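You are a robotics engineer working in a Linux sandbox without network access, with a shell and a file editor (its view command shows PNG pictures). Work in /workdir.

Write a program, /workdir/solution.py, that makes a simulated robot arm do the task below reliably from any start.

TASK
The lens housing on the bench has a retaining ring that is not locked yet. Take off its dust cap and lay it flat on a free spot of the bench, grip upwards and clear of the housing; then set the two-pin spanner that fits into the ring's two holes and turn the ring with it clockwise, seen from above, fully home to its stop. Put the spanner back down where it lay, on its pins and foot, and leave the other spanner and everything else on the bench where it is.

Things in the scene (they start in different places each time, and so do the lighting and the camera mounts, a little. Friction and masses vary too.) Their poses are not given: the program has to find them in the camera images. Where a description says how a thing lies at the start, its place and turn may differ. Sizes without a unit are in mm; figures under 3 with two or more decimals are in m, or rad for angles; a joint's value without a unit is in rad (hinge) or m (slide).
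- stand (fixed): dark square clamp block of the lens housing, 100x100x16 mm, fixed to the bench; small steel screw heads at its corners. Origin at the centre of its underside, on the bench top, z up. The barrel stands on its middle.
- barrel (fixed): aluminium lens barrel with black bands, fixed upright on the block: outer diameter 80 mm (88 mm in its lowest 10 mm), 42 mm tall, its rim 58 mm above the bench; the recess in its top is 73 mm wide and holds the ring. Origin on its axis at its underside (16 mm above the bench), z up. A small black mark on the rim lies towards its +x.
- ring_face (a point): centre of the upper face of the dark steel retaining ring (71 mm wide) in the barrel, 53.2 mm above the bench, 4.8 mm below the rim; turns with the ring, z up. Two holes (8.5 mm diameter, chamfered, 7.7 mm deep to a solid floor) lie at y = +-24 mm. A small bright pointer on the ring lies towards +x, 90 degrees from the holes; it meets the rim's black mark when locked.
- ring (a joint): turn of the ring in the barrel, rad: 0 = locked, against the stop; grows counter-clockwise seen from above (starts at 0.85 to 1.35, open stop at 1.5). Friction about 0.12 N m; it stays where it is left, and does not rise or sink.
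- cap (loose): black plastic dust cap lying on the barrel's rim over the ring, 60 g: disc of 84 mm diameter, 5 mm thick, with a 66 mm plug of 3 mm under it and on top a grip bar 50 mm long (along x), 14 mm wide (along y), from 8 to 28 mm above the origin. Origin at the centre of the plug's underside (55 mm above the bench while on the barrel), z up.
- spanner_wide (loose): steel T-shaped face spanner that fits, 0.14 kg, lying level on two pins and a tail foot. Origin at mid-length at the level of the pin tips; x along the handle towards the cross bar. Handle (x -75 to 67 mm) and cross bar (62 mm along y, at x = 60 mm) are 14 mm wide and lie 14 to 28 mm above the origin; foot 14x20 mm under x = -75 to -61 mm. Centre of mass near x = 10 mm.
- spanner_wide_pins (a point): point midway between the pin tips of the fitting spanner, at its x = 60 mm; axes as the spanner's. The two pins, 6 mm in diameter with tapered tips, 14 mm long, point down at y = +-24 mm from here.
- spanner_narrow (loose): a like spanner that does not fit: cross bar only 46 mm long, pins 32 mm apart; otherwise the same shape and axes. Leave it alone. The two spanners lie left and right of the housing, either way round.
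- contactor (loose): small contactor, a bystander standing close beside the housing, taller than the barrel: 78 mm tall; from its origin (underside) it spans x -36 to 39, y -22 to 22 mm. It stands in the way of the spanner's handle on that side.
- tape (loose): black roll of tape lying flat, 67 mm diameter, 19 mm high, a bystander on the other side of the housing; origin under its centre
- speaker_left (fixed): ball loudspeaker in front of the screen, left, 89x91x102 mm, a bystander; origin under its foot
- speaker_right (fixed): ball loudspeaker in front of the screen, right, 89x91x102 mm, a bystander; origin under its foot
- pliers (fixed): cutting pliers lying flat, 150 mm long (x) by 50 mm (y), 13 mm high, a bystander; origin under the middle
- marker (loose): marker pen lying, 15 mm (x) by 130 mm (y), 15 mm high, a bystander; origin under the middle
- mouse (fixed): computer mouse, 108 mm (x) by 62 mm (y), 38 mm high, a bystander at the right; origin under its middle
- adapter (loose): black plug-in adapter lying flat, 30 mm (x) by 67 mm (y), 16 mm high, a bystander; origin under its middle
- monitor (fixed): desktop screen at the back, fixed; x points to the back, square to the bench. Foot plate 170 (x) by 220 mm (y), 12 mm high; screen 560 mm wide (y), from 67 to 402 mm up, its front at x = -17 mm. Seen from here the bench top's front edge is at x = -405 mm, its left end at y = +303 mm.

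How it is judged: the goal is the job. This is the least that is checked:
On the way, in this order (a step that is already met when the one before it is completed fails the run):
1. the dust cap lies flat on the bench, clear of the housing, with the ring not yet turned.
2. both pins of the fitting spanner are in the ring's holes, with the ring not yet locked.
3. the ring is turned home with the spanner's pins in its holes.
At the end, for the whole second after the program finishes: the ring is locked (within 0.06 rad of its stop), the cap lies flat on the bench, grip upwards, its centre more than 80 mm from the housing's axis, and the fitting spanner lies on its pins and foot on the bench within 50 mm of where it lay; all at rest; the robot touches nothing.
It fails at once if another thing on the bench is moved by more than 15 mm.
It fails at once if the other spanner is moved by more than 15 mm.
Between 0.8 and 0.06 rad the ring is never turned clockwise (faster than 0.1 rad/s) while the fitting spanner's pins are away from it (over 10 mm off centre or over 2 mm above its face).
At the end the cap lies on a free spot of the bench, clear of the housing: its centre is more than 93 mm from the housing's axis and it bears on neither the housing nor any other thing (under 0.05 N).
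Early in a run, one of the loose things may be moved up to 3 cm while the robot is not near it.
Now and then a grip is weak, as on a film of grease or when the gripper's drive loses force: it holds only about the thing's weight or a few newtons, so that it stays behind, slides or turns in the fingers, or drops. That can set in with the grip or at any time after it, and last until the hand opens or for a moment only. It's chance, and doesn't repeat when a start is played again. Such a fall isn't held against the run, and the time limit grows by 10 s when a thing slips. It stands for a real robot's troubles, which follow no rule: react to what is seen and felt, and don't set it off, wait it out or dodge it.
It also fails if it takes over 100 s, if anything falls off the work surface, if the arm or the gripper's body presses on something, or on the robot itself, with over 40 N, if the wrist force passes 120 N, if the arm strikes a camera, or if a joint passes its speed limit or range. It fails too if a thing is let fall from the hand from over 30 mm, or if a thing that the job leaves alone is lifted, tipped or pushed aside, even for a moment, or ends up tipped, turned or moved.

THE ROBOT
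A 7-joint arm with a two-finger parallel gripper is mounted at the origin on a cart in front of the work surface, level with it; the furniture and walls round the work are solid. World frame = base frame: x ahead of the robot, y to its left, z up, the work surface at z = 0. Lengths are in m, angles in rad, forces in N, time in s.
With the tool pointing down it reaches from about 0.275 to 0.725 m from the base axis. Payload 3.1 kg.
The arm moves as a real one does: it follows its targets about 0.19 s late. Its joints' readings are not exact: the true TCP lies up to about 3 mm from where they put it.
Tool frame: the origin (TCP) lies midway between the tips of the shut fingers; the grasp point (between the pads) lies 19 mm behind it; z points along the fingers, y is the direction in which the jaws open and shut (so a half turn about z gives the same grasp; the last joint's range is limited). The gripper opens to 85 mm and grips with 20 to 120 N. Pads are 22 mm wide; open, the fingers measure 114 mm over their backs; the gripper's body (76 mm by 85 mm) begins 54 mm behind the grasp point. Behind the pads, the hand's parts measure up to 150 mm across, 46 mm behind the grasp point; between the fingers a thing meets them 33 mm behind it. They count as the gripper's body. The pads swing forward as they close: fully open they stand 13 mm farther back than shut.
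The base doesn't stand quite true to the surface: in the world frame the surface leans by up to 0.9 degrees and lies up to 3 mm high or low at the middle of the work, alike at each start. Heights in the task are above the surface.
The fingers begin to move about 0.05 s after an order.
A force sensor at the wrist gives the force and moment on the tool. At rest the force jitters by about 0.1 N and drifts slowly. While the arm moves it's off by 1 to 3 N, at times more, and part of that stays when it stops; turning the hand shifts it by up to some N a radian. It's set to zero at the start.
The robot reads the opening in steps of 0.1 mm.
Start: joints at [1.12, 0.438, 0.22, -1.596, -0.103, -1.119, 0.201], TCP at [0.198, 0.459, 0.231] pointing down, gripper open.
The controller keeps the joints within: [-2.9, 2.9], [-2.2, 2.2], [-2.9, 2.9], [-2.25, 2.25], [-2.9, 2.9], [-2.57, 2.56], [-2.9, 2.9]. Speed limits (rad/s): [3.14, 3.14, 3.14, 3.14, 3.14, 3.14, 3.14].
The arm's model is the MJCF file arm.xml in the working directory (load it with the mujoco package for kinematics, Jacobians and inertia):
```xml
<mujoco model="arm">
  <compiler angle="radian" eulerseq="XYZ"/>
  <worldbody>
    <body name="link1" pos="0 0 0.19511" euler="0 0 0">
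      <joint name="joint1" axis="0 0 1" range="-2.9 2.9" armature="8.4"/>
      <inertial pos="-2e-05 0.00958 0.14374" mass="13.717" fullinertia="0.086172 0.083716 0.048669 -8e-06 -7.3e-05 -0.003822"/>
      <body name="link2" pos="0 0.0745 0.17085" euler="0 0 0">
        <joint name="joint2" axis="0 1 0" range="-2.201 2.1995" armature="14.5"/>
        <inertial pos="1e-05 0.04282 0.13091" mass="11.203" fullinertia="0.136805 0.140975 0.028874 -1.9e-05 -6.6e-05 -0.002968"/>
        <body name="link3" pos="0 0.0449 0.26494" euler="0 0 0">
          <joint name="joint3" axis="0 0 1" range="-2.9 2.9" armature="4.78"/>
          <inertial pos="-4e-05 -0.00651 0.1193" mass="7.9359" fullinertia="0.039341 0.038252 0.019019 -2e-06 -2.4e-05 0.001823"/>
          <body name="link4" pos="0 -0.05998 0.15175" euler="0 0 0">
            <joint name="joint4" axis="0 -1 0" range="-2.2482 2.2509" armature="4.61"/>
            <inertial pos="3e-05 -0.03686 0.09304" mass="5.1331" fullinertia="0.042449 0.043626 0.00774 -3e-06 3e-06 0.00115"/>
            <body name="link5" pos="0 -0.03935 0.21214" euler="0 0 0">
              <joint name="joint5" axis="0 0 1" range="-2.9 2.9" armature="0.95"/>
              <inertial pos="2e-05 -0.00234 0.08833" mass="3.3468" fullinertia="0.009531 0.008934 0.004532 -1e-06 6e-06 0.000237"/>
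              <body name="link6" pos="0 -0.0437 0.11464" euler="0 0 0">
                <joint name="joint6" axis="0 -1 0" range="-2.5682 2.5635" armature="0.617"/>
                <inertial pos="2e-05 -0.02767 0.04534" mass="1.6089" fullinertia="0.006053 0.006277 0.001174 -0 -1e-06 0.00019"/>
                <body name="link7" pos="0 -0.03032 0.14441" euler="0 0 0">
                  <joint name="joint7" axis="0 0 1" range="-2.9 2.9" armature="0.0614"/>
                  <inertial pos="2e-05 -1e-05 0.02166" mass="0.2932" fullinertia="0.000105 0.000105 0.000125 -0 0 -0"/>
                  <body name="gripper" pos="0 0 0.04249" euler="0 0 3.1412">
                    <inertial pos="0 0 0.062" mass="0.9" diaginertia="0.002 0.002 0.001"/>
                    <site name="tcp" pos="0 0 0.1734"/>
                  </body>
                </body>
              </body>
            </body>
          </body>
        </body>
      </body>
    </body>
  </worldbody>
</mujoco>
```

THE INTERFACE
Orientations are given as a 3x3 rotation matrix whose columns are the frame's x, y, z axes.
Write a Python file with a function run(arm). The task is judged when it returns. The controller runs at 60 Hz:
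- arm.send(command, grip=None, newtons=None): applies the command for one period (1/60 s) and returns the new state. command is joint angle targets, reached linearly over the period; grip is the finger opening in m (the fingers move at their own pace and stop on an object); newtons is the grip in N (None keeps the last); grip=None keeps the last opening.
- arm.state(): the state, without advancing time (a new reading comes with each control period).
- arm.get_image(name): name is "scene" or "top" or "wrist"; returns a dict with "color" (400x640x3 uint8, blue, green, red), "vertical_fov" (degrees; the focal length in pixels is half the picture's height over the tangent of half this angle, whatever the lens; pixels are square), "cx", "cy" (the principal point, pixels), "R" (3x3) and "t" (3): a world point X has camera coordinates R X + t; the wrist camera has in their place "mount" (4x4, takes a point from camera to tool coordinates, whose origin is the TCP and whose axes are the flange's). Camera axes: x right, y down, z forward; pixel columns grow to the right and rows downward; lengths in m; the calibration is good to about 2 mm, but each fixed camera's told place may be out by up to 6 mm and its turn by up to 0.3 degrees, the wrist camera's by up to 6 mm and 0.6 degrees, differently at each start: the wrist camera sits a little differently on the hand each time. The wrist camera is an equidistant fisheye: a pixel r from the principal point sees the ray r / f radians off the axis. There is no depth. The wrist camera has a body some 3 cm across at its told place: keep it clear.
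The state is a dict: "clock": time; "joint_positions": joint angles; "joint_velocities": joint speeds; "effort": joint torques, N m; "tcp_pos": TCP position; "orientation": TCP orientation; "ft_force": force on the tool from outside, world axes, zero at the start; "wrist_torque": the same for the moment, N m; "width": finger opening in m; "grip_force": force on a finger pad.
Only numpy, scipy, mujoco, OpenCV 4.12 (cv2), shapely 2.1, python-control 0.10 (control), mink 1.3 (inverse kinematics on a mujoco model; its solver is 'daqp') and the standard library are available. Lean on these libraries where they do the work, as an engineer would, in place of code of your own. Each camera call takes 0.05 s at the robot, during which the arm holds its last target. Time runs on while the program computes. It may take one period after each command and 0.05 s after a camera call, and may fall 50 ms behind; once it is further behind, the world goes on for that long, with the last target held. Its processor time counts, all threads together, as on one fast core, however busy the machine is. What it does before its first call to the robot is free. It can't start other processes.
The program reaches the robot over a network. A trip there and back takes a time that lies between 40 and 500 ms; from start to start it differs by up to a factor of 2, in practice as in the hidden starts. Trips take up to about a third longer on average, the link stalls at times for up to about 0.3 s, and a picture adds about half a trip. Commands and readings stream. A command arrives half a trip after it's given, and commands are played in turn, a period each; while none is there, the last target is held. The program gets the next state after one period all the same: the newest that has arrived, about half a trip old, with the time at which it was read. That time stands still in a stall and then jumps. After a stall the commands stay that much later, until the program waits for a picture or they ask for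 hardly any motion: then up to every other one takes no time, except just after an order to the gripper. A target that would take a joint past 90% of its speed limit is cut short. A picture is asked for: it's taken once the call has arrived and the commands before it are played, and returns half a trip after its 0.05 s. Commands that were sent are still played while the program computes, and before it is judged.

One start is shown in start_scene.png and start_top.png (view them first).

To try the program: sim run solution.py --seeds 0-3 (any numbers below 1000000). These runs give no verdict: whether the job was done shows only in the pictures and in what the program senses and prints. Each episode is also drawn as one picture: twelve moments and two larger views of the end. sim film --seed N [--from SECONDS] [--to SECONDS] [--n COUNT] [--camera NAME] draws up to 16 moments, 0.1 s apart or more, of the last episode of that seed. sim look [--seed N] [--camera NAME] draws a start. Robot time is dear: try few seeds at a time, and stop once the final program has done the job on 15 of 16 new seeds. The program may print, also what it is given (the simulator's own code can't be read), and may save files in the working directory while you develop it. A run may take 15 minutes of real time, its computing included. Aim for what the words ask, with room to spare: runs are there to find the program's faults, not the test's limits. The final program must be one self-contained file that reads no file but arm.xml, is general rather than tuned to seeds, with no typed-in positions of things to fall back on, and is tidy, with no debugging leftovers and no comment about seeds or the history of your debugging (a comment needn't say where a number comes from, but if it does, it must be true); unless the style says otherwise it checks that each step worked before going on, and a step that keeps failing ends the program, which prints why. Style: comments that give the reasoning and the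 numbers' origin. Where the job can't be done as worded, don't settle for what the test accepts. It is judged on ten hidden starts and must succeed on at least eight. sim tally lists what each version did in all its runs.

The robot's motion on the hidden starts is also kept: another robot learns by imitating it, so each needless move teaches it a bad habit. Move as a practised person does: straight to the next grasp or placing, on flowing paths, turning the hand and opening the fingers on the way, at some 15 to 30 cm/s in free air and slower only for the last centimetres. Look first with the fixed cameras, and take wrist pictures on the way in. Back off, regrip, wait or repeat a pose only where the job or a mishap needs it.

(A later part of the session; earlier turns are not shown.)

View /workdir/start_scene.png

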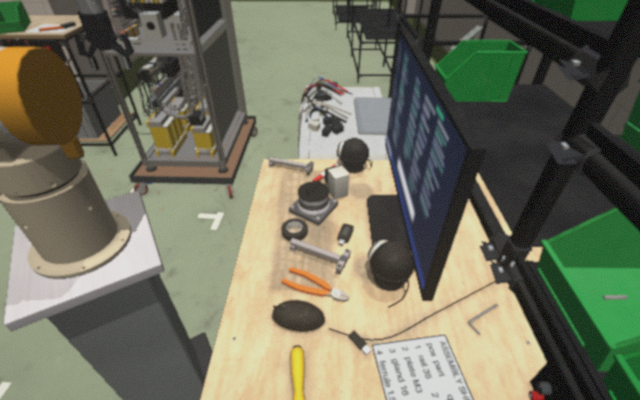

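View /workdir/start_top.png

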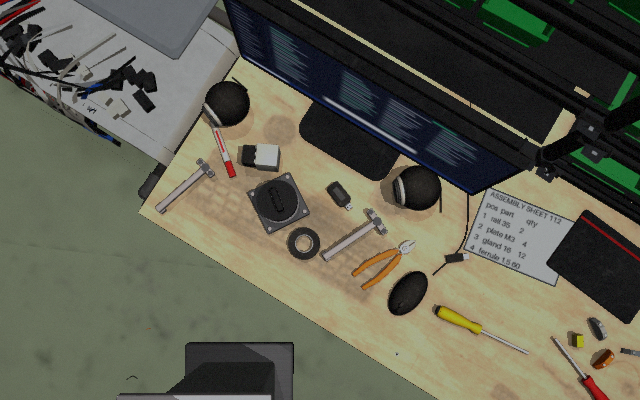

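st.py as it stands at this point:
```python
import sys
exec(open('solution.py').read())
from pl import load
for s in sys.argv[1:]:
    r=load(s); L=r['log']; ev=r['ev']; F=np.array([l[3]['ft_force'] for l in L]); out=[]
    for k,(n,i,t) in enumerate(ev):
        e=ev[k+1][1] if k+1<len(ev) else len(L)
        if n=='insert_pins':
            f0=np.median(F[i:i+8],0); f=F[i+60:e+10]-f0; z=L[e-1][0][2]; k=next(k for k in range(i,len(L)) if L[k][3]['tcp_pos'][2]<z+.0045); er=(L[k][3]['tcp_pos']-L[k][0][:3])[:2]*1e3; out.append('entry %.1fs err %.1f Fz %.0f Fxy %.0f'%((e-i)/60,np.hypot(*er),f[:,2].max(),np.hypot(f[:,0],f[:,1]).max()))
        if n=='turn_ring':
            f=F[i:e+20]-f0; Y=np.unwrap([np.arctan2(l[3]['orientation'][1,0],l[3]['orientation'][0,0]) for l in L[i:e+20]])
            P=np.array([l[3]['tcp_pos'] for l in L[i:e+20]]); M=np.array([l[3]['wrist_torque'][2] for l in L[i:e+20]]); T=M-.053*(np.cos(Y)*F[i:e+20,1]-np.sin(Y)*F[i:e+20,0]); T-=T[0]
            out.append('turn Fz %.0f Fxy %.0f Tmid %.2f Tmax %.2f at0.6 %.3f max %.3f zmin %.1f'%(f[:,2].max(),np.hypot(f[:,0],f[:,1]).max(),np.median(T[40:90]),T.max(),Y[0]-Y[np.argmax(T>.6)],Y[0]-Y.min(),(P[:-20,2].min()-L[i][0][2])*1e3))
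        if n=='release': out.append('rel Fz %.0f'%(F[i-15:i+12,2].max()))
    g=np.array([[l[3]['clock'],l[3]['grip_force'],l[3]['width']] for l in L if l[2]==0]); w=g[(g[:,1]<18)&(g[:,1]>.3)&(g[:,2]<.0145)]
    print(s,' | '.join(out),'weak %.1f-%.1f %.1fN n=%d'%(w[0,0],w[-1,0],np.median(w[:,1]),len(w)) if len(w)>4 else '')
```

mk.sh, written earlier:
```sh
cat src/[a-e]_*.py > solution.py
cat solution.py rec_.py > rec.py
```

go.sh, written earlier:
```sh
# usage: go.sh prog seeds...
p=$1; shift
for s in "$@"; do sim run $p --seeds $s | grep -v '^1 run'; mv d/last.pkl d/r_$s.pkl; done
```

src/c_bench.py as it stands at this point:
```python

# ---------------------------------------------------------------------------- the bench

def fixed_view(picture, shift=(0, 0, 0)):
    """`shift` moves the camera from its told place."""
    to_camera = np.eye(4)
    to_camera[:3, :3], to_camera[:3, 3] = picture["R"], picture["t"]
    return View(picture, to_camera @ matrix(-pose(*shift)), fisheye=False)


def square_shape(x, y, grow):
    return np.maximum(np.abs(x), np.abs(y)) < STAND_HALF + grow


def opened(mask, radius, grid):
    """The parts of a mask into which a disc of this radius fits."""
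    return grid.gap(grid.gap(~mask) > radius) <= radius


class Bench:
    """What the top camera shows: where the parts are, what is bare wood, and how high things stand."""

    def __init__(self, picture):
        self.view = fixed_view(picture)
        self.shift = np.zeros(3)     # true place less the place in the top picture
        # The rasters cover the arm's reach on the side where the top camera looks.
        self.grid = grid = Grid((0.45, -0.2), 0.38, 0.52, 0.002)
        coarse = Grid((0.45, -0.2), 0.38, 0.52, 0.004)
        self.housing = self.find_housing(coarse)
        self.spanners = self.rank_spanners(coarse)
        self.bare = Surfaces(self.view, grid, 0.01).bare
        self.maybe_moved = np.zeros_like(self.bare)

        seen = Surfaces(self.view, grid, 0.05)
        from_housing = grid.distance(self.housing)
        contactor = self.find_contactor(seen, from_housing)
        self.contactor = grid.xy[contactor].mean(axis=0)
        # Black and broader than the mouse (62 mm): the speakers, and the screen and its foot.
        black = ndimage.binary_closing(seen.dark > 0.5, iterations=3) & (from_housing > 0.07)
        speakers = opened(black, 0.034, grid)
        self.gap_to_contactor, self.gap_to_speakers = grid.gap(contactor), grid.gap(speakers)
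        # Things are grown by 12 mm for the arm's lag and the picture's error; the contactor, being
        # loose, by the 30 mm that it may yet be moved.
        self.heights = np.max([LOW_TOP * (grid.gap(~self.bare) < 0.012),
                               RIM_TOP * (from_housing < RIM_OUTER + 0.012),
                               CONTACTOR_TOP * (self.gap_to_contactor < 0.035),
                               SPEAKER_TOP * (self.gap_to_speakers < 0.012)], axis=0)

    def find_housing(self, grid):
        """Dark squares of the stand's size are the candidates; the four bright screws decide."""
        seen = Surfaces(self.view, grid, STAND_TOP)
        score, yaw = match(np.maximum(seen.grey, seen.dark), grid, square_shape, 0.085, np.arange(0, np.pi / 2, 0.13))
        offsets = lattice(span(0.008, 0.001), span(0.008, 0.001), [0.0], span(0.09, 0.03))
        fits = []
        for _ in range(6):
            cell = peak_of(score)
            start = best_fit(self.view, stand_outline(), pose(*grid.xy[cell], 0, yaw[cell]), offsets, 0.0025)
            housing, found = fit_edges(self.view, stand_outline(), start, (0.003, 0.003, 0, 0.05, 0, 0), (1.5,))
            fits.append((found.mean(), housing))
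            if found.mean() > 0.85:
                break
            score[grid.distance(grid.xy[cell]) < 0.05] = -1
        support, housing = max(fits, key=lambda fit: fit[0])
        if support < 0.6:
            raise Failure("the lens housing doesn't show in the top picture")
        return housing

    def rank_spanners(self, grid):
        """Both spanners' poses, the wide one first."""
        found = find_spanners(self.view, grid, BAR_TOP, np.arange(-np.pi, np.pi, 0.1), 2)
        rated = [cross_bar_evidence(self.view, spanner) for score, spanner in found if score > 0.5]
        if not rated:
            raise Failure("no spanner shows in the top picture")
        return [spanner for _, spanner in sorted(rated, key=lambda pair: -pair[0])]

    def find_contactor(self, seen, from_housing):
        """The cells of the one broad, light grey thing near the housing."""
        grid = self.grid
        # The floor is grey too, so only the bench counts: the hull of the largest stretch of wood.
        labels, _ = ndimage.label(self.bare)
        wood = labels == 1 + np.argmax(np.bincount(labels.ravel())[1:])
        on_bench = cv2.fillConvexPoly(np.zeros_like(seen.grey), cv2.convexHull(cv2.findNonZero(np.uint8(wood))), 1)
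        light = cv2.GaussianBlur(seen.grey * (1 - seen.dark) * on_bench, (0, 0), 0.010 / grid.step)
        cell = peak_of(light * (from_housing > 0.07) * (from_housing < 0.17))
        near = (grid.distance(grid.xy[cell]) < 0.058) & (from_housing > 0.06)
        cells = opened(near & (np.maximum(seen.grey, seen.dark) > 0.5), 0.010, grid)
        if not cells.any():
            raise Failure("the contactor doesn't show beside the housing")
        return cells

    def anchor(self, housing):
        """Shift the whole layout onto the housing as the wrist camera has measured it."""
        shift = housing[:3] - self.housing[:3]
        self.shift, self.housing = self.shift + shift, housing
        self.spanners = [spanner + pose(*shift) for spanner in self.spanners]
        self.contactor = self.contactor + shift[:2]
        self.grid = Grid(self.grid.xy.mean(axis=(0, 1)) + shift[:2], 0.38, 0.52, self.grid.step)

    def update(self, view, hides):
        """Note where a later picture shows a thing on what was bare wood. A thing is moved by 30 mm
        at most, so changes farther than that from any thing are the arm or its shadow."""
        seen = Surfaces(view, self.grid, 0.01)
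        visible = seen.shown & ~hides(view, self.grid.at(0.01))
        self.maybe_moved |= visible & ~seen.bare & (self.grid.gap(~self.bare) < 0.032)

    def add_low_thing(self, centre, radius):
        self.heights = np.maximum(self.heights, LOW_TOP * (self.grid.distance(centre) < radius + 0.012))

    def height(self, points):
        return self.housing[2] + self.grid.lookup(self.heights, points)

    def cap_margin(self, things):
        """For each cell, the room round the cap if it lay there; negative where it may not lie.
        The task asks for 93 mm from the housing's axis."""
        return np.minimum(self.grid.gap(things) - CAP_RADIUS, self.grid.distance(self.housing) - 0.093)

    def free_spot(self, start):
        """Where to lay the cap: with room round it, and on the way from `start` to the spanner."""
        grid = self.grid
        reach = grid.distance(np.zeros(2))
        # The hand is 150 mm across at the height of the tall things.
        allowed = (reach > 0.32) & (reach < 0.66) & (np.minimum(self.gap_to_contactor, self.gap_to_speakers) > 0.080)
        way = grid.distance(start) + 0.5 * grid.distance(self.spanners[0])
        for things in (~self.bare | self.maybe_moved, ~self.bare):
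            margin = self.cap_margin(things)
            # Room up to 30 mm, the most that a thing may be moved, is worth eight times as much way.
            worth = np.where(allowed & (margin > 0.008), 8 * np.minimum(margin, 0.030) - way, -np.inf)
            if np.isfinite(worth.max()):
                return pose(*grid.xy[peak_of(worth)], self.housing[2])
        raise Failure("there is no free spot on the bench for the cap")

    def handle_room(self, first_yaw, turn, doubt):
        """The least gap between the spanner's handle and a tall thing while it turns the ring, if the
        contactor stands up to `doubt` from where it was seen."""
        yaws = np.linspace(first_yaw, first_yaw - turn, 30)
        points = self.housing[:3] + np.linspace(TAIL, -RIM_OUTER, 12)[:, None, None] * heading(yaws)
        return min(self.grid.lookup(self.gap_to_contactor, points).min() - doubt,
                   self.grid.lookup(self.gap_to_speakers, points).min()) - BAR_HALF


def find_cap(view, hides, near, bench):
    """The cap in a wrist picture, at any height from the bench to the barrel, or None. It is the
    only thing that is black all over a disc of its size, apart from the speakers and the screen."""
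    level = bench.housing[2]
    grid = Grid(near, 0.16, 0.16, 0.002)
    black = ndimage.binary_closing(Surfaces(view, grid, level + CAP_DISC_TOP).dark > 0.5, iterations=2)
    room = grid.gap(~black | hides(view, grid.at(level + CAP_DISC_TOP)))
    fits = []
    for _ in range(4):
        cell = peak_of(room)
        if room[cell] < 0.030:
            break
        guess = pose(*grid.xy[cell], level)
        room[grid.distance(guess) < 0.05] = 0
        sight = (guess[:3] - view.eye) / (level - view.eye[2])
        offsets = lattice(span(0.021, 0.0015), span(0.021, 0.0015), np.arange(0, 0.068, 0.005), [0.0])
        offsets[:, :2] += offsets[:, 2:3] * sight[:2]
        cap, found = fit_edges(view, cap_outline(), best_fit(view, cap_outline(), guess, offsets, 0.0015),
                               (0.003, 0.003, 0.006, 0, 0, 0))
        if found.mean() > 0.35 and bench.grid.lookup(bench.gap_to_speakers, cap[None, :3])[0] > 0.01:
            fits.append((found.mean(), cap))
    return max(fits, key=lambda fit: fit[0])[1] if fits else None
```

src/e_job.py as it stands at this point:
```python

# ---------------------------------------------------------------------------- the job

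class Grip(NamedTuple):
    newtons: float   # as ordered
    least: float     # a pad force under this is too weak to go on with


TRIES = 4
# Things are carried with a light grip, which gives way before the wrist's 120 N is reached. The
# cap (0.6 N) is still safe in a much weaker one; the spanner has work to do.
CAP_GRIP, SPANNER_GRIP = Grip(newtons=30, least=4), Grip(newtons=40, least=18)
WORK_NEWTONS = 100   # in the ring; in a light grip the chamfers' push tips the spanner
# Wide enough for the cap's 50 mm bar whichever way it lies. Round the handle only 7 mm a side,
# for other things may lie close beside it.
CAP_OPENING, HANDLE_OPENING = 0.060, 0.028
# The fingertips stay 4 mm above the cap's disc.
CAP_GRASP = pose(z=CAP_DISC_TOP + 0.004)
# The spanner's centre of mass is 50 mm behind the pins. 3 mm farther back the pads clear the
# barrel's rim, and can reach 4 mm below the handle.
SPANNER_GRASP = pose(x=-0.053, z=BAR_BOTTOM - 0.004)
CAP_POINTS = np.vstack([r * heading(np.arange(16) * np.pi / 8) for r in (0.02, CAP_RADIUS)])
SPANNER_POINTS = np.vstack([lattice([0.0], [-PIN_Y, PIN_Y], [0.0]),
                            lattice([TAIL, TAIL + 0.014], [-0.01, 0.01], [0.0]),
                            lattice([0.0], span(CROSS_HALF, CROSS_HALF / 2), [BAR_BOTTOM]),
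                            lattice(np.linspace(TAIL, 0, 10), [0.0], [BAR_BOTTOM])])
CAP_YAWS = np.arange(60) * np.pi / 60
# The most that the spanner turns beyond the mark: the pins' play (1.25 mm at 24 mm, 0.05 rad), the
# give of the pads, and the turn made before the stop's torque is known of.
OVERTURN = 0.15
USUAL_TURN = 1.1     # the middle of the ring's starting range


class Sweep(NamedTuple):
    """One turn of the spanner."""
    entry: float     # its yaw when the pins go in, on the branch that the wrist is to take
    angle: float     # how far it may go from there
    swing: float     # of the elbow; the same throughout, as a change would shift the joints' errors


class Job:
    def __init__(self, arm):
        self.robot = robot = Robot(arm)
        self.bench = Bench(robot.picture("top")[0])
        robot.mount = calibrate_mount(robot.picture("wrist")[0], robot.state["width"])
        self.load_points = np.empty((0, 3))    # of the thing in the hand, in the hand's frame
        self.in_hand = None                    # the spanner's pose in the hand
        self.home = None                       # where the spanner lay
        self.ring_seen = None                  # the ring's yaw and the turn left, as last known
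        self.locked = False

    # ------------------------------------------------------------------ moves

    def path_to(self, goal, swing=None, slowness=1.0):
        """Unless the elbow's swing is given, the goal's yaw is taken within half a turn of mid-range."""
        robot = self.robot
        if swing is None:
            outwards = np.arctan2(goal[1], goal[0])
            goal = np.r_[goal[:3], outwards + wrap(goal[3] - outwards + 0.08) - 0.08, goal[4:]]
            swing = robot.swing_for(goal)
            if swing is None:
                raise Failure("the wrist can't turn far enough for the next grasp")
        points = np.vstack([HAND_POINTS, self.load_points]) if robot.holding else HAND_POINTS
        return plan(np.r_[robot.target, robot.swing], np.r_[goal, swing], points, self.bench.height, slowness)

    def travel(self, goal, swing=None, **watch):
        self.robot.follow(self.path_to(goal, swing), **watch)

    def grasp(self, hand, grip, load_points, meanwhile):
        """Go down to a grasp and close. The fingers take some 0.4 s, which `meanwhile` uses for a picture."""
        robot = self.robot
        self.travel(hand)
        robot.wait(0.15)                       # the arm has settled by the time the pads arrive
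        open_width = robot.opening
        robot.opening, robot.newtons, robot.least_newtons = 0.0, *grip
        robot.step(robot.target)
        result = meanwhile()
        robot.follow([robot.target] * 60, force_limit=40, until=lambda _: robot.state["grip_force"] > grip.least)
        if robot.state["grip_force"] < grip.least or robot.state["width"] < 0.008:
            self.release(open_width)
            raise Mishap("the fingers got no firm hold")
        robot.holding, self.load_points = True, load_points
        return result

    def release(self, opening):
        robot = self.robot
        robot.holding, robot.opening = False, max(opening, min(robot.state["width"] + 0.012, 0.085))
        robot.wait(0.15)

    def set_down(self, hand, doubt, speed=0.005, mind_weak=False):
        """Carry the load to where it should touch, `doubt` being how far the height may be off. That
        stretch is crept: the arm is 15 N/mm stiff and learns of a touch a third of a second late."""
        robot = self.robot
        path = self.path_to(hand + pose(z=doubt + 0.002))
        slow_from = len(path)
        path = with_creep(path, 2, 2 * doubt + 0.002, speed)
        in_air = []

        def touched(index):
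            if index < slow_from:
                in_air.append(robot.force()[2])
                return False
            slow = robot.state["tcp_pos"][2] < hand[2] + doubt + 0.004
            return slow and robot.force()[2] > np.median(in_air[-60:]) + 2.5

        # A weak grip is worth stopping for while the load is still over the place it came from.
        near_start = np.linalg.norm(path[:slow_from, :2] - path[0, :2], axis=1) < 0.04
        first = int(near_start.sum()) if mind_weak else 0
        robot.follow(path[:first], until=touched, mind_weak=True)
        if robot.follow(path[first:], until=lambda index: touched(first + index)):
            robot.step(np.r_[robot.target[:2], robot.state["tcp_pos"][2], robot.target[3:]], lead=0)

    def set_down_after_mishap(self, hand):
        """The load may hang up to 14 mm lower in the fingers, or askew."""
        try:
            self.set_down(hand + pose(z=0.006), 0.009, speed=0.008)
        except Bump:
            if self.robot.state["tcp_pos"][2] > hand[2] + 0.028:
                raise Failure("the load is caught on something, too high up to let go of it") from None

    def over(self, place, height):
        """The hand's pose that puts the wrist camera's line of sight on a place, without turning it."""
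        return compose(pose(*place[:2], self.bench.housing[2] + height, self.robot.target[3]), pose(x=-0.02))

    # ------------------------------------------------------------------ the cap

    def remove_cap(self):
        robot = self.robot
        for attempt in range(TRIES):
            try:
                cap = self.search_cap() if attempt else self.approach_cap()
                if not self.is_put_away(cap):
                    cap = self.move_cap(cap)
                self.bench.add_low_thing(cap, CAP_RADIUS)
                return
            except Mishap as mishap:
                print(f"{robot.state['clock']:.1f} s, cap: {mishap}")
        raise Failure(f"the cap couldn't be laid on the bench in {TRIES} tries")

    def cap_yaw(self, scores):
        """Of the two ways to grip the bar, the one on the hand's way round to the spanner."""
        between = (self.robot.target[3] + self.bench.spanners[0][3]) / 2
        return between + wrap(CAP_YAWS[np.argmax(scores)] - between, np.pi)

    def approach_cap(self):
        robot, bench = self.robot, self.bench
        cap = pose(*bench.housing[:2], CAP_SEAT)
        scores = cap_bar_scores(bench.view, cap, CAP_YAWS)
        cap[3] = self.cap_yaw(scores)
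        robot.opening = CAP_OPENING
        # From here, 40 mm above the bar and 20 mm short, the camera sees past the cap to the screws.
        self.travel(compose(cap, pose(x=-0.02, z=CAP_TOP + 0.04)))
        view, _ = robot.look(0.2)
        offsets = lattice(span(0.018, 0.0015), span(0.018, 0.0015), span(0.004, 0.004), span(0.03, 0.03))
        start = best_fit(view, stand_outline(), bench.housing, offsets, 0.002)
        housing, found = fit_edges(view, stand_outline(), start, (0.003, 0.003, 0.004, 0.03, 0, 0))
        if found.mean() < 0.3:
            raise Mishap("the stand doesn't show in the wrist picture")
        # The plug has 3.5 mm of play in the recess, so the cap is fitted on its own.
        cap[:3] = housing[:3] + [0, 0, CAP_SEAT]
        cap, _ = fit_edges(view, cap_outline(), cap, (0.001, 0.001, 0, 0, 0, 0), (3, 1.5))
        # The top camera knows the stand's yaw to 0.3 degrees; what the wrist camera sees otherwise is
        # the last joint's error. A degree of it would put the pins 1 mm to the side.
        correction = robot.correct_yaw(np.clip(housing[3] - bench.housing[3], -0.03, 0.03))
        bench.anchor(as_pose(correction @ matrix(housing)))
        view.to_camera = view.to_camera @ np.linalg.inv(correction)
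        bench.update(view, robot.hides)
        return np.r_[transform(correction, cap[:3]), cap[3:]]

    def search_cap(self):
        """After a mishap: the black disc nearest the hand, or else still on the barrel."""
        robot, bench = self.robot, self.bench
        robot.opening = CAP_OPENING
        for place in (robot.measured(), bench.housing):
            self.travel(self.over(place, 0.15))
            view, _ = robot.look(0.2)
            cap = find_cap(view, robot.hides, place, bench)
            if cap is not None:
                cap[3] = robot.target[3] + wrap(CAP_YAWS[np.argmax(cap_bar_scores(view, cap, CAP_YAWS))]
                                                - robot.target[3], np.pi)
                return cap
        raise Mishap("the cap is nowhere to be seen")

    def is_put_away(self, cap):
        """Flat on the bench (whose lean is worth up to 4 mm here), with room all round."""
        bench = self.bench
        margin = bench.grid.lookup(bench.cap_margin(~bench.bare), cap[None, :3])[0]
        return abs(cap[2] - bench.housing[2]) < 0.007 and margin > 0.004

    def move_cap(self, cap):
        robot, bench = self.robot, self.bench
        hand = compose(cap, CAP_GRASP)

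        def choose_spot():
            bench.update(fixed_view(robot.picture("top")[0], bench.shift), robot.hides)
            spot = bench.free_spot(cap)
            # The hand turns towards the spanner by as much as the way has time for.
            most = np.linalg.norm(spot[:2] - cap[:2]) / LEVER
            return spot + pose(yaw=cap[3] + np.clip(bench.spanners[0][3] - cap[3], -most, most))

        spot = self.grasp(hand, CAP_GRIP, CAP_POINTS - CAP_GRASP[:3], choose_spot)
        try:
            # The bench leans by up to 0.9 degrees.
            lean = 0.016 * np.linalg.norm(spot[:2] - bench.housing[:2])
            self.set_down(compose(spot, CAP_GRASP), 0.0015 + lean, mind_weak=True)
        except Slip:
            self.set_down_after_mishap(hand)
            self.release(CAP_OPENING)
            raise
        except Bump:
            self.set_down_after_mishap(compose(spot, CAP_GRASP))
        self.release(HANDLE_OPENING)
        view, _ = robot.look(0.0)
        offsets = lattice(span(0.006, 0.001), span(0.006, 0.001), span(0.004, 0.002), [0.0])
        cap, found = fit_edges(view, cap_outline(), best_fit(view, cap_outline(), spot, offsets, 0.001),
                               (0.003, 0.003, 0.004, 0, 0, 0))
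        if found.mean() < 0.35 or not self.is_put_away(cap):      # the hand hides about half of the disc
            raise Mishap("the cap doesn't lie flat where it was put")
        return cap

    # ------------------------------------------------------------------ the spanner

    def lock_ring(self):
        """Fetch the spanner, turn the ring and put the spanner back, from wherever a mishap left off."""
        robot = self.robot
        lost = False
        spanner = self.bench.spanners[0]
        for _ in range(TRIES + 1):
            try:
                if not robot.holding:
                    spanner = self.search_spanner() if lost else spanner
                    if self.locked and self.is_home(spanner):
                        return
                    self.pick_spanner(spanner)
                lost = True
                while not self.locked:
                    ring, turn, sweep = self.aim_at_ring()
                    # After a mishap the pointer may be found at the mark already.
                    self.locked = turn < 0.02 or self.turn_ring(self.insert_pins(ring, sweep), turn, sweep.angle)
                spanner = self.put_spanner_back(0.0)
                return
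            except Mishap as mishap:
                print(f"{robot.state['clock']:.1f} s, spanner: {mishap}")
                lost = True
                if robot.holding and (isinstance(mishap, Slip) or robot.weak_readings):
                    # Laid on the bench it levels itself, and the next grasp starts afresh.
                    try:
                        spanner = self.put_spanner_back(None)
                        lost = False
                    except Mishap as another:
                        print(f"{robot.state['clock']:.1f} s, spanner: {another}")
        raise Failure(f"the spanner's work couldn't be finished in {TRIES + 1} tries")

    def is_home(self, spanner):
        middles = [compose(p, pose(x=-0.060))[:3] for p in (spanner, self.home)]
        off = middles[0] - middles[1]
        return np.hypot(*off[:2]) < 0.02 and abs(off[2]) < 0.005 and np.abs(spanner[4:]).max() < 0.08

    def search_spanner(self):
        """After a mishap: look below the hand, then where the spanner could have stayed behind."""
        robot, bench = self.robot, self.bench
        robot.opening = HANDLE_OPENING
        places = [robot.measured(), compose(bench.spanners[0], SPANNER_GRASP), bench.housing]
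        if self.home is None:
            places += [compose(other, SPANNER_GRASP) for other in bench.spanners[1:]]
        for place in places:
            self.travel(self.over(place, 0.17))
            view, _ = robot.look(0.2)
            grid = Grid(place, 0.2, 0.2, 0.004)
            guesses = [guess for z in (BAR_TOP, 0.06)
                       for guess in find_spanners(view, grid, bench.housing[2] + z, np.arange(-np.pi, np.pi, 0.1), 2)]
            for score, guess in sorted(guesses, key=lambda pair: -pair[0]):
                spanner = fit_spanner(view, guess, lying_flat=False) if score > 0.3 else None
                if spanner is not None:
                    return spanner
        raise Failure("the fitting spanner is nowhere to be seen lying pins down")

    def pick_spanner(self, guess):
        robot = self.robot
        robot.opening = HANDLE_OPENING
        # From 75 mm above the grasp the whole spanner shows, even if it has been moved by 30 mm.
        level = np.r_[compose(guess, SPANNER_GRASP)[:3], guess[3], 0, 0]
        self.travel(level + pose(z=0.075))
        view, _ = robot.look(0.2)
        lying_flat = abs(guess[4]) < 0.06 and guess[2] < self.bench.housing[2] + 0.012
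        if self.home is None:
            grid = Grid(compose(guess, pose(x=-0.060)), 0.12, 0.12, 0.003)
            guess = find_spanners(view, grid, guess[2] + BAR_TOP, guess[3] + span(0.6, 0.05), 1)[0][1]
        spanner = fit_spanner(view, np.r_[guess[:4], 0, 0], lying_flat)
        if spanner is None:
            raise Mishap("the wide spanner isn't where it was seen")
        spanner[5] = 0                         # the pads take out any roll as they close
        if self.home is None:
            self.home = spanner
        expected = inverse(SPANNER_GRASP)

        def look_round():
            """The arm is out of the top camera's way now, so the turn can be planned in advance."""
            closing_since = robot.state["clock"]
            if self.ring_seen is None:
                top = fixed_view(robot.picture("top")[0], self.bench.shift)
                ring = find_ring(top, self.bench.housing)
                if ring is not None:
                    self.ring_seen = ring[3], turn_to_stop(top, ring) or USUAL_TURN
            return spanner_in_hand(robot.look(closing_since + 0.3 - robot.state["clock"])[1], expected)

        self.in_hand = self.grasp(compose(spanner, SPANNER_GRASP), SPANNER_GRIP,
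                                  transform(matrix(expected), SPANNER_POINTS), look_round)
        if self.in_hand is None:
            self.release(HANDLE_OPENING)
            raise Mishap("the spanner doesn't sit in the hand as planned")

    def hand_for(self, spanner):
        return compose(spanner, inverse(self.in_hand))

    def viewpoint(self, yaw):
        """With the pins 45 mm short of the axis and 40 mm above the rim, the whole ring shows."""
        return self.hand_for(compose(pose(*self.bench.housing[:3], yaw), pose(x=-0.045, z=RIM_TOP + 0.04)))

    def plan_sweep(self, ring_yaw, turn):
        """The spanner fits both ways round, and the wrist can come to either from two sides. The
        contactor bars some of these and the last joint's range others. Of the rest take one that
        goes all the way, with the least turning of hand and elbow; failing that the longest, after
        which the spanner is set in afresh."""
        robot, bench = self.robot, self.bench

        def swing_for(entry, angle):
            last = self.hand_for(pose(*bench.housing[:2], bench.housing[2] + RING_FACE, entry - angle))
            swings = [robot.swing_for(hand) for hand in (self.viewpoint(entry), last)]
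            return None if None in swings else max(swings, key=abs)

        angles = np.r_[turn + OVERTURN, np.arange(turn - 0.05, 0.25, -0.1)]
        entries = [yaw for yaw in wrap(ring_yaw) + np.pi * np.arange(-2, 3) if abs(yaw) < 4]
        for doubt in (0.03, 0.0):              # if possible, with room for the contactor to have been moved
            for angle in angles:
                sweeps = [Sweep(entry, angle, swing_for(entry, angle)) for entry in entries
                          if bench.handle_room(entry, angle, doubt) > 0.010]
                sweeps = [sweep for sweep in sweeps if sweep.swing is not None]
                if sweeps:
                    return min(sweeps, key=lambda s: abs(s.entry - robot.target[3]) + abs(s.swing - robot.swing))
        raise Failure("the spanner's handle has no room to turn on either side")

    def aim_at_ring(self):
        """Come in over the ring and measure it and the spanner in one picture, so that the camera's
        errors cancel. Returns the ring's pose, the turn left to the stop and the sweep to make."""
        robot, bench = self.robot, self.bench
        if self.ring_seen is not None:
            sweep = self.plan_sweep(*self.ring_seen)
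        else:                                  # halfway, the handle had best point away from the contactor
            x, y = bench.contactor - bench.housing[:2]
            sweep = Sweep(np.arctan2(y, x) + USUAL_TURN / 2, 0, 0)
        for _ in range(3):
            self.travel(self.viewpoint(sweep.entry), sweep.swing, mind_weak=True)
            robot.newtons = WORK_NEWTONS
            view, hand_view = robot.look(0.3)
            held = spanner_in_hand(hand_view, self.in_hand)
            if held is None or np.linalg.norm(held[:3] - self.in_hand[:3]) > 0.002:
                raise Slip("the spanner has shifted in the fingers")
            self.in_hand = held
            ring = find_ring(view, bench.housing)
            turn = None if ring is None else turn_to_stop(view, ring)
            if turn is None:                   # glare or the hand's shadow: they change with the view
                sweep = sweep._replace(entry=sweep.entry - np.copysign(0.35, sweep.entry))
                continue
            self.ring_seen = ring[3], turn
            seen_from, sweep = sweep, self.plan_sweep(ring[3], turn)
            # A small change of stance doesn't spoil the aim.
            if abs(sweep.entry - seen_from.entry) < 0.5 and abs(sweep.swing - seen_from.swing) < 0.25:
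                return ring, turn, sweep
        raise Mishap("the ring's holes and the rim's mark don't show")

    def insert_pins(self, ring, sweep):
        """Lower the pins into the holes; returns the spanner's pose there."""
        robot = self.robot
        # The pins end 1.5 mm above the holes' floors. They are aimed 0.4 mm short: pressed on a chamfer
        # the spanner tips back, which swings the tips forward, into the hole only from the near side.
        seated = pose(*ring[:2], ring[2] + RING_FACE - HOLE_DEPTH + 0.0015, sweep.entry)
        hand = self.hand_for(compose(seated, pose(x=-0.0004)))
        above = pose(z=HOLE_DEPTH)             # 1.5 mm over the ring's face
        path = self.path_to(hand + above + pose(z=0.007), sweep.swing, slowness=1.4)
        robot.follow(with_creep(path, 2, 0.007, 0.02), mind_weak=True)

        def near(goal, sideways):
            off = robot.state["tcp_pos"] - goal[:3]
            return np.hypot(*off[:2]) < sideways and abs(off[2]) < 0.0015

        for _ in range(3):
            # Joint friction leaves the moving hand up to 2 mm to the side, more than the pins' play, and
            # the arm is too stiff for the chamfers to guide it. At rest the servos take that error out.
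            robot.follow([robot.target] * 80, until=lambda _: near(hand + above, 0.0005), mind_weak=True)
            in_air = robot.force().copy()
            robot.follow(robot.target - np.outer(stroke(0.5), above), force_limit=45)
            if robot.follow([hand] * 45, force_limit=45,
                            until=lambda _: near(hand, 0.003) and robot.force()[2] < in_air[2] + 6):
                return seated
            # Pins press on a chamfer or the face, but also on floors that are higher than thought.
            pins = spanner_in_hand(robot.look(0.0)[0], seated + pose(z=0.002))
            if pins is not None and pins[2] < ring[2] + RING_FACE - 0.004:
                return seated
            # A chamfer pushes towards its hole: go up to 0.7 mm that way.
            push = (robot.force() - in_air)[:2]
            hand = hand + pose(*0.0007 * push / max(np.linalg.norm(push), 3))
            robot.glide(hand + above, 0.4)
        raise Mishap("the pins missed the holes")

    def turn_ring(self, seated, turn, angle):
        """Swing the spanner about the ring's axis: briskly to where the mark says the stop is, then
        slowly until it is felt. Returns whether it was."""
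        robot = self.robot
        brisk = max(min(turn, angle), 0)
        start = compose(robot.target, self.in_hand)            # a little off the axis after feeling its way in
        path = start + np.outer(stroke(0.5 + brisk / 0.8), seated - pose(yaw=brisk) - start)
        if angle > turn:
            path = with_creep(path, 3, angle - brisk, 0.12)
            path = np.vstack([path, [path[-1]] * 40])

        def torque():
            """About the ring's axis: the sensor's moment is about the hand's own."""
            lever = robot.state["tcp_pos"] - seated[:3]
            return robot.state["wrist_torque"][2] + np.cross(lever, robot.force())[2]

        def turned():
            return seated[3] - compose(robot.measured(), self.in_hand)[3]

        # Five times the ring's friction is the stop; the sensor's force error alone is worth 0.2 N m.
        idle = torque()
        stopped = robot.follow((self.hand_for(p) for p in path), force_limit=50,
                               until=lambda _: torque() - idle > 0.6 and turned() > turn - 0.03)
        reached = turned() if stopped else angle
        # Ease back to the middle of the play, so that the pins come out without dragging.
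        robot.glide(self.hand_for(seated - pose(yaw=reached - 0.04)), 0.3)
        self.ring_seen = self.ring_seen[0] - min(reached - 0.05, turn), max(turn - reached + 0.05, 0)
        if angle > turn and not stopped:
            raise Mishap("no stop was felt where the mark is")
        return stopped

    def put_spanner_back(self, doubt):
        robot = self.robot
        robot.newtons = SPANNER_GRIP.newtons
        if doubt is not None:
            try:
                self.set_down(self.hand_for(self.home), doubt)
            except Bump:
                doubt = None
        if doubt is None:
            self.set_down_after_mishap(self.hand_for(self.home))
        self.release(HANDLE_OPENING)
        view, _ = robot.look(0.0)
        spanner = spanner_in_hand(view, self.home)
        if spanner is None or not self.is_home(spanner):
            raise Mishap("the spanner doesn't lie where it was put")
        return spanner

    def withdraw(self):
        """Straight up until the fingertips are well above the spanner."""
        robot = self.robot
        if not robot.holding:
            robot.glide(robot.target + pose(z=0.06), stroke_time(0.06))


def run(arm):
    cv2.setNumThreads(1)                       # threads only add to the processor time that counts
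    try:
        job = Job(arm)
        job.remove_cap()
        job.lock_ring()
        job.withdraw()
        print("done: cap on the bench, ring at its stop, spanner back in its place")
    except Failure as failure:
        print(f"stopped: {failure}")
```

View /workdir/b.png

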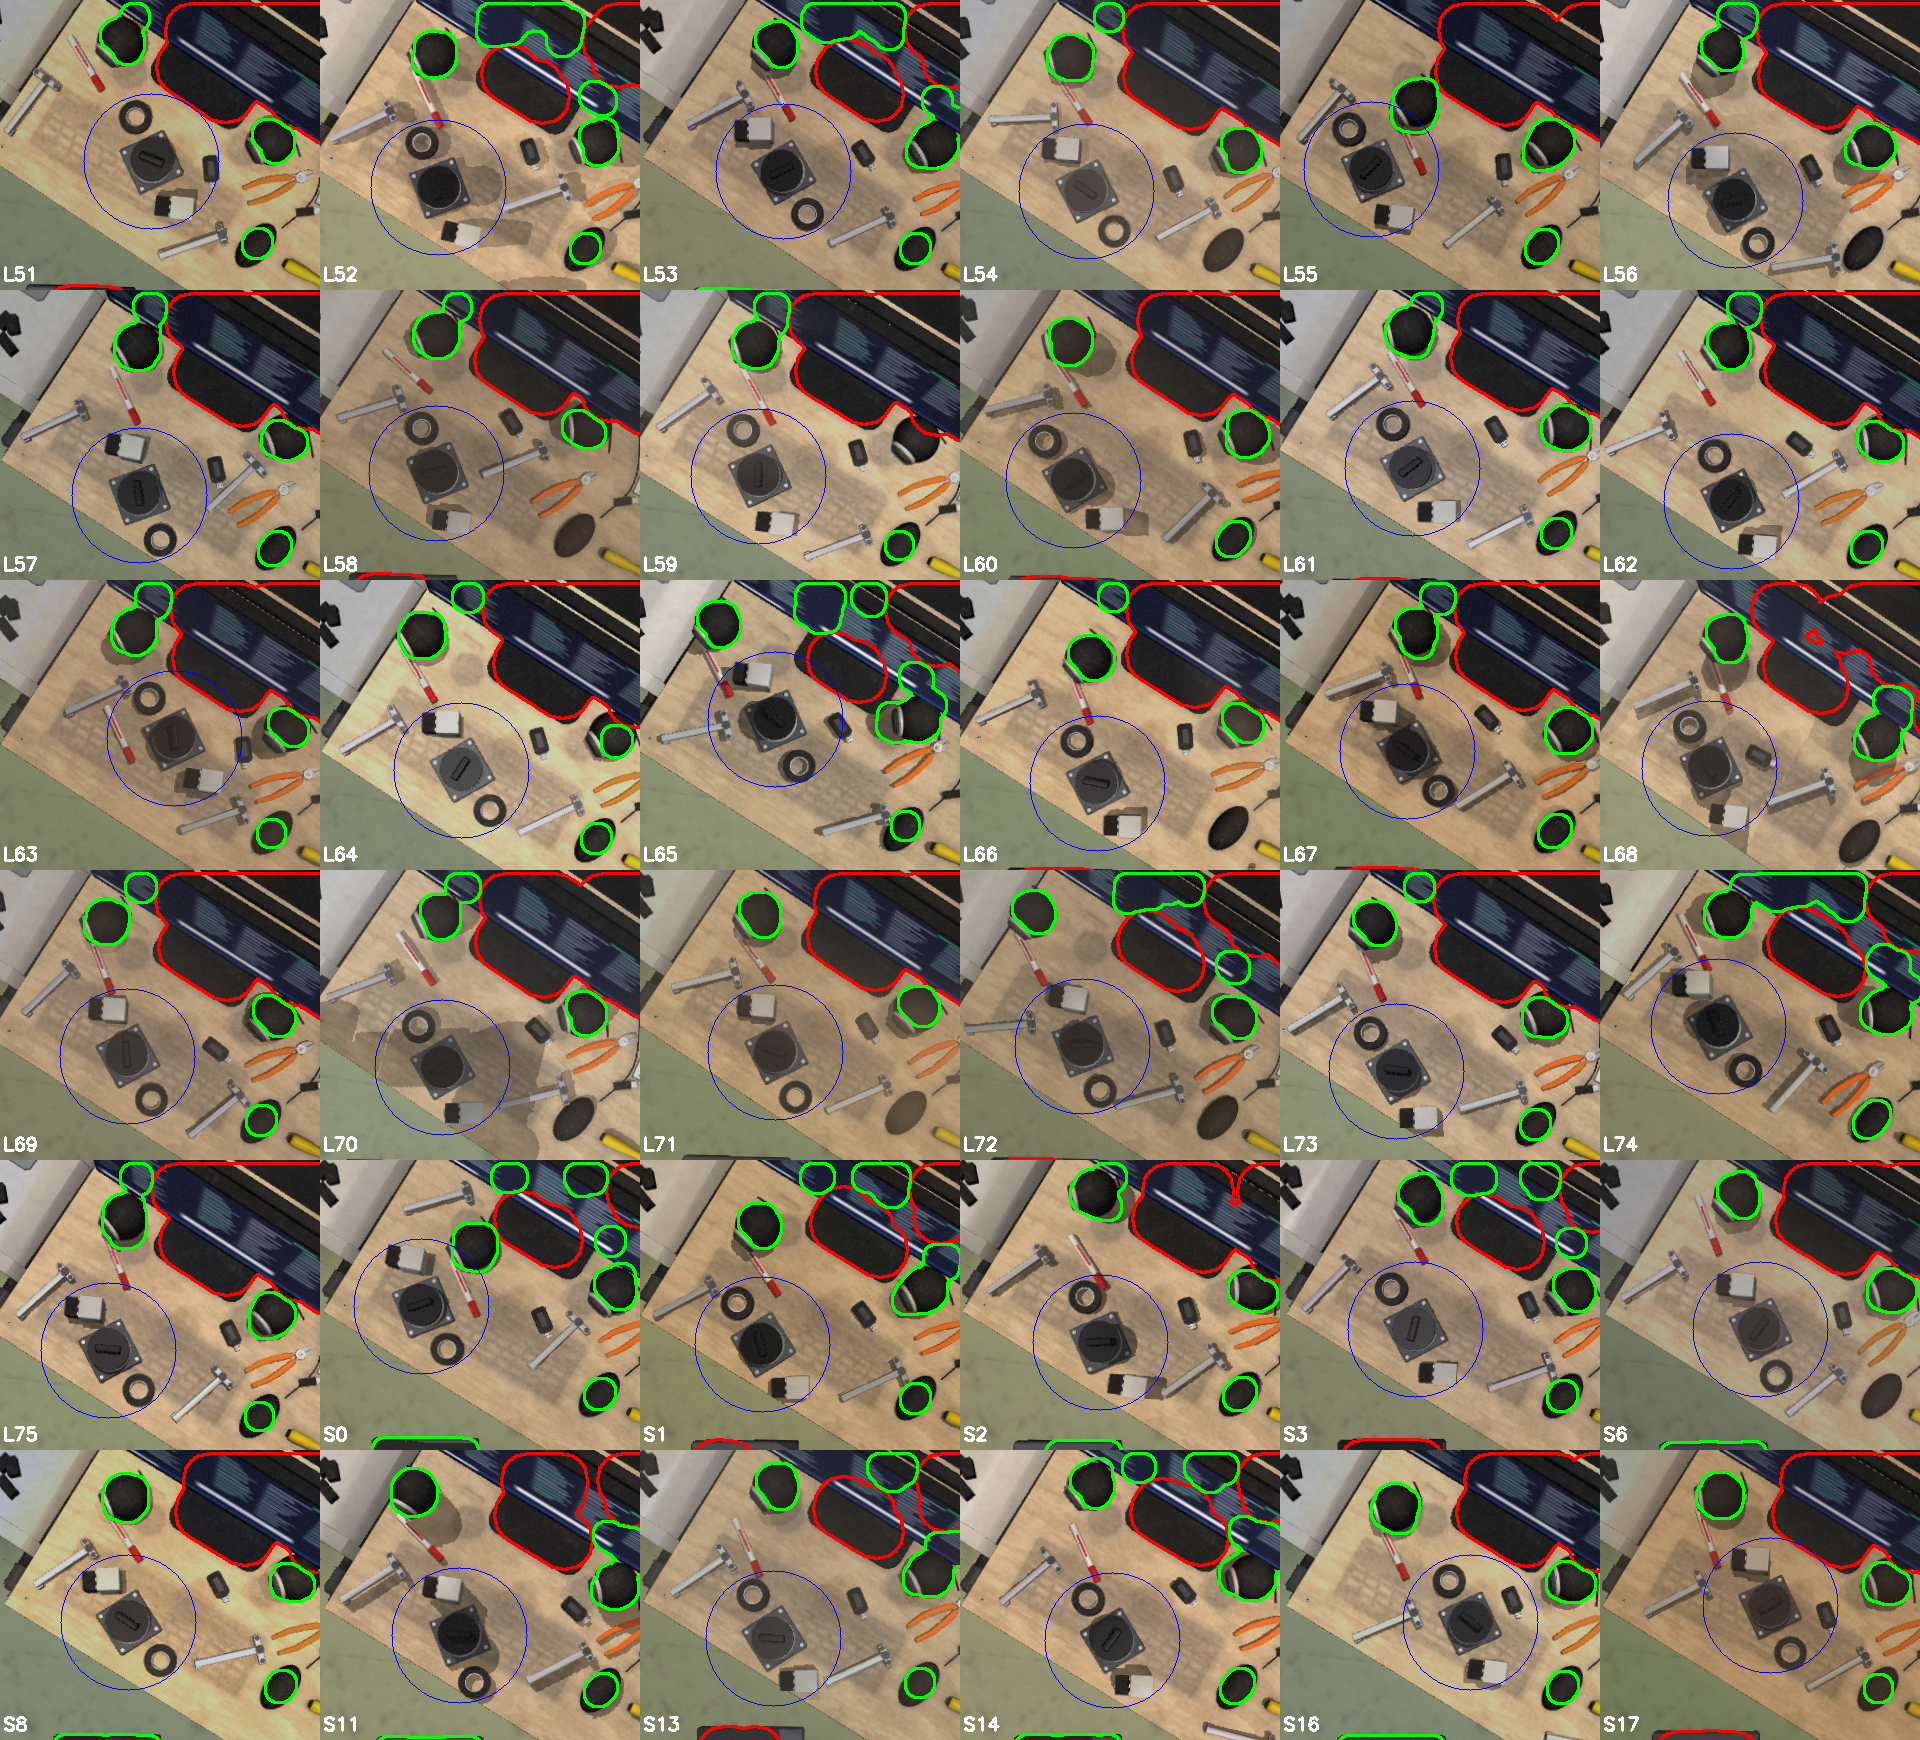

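```bash
cd /workdir && python - <<'E'
import re
def sub(f,a,b):
    s=open(f).read(); assert s.count(a)==1,(f,a,s.count(a)); open(f,'w').write(s.replace(a,b))
c='src/c_bench.py'
sub(c,'''        # Black and broader than the mouse (62 mm): the speakers, and the screen and its foot.
        black = ndimage.binary_closing(seen.dark > 0.5, iterations=3) & (from_housing > 0.07)
        speakers = opened(black, 0.034, grid)
        self.gap_to_contactor, self.gap_to_speakers = grid.gap(contactor), grid.gap(speakers)
''','''        # Black and broader than the mouse (62 mm) are the speakers and the screen with its foot; only
        # the latter is broader than 110 mm. The foot is low, and keeps the screen 68 mm farther off.
        black = ndimage.binary_closing(seen.dark > 0.5, iterations=3) & (from_housing > 0.07)
        bulky = opened(black, 0.034, grid)
        speakers = opened(bulky & ~opened(black, 0.055, grid), 0.028, grid)
        self.gap_to_contactor, self.gap_to_bulky, self.gap_to_speakers = map(grid.gap, (contactor, bulky, speakers))
''')
sub(c,"np.minimum(self.gap_to_contactor, self.gap_to_speakers) > 0.080","np.minimum(self.gap_to_contactor, self.gap_to_bulky) > 0.080")
sub(c,"bench.grid.lookup(bench.gap_to_speakers, cap","bench.grid.lookup(bench.gap_to_bulky, cap")
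e='src/e_job.py'
sub(e,'''        for doubt in (0.03, 0.0):              # if possible, with room for the contactor to have been moved
            for angle in angles:
                sweeps = [Sweep(entry, angle, swing_for(entry, angle)) for entry in entries
                          if bench.handle_room(entry, angle, doubt) > 0.010]
''','''        for angle in angles:
            # If possible with ample room, even should the contactor have been moved.
            for doubt, room in ((0.03, 0.010), (0.0, 0.004)):
                sweeps = [Sweep(entry, angle, swing_for(entry, angle)) for entry in entries
                          if bench.handle_room(entry, angle, doubt) > room]
''')
sub(e,"speed=0.005, mind_weak","speed=0.004, mind_weak")
E
sh mk.sh; sh go.sh rec.py 16 55; python st.py 16 55
```

```text
seed 16: ran (26.52 s, 0.42 s of it while the program computed)
  peaks (forces smoothed over 0.04 s; joint_speed as a share of its limit): {'wrist_N': 32.84, 'joint_speed': 0.53}
  printed:
    sweep [-2.43  1.17 -0.7 ] ring-housing [-0.3  1.   0.2] yaw 0.709 top [0.714 1.02 ] turn 1.023 cdir -2.81 room [-0.007, 0.077] held [ 53.9  -0.4 -10.2  -1.2] twist 0.0109
    sweep [-2.43  1.17 -0.7 ] done: cap on the bench, ring at its stop, spanner back in its place
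    approach_cap@0.9 move_cap@5.0 release@9.6 pick_spanner@10.3 aim_at_ring@14.1 insert_pins@16.3 turn_ring@18.2 put_spanner_back@21.0 release@23.8 withdraw@24.4
    support [1.0, 1.0, 0.61, 0.78, 0.67, 0.91, 1.0, 1.0, 0.9, 0.93, 0.95, 1.0, 0.9]
seed 16 drawn, picture: /workdir/pics/film_36_16.png
seed 55: ran (31.61 s, 0.25 s of it while the program computed)
  peaks (forces smoothed over 0.04 s; joint_speed as a share of its limit): {'wrist_N': 12.27, 'joint_speed': 0.41}
  printed:
    sweep [-2.91  0.46 -0.7 ] ring-housing [ 0.1  0.6 -1. ] yaw 0.224 top [0.234 1.107] turn 1.105 cdir -2.69 room [-0.007, -0.007] held [ 53.1  -0.1 -12.2  -0.1] twist 0.0201
    sweep [-2.92  0.36 -0.6 ] sweep [-0.08  0.95  0.  ] ring-housing [ 0.6 -0.6 -0.4] yaw 6.196 top [-0.081  0.8  ] turn 0.786 cdir -2.69 room [0.007, -0.007] held [ 53.   -0.  -11.8   1.3] twist 0.0201
    sweep [-0.09  0.94  0.  ] done: cap on the bench, ring at its stop, spanner back in its place
    approach_cap@0.6 move_cap@3.9 release@8.2 pick_spanner@8.6 aim_at_ring@12.3 insert_pins@15.2 turn_ring@17.7 aim_at_ring@19.0 insert_pins@22.5 turn_ring@24.6 put_spanner_back@27.2 release@29.1 withdraw@29.6
    support [0.99, 0.96, 0.62, 0.96, 0.78, 0.86, 0.99, 1.0, 0.83, 0.92, 0.93, 0.94, 0.75, 0.97, 1.0, 0.88]
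seed 55 drawn, picture: /workdir/pics/film_37_55.png
16 rel Fz 14 | entry 1.9s err 0.2 Fz 1 Fxy 1 | turn Fz 4 Fxy 10 Tmid 0.23 Tmax 1.45 at0.6 1.090 max 1.121 zmin -1.0 | rel Fz 0 
55 rel Fz 11 | entry 2.5s err 0.2 Fz 1 Fxy 1 | turn Fz 5 Fxy 6 Tmid 0.13 Tmax 0.22 at0.6 0.000 max 0.354 zmin -0.6 | entry 2.1s err 0.3 Fz 1 Fxy 1 | turn Fz 9 Fxy 8 Tmid 0.18 Tmax 1.43 at0.6 0.867 max 0.903 zmin -1.1 | rel Fz 0
```

View /workdir/pics/film_37_55.png

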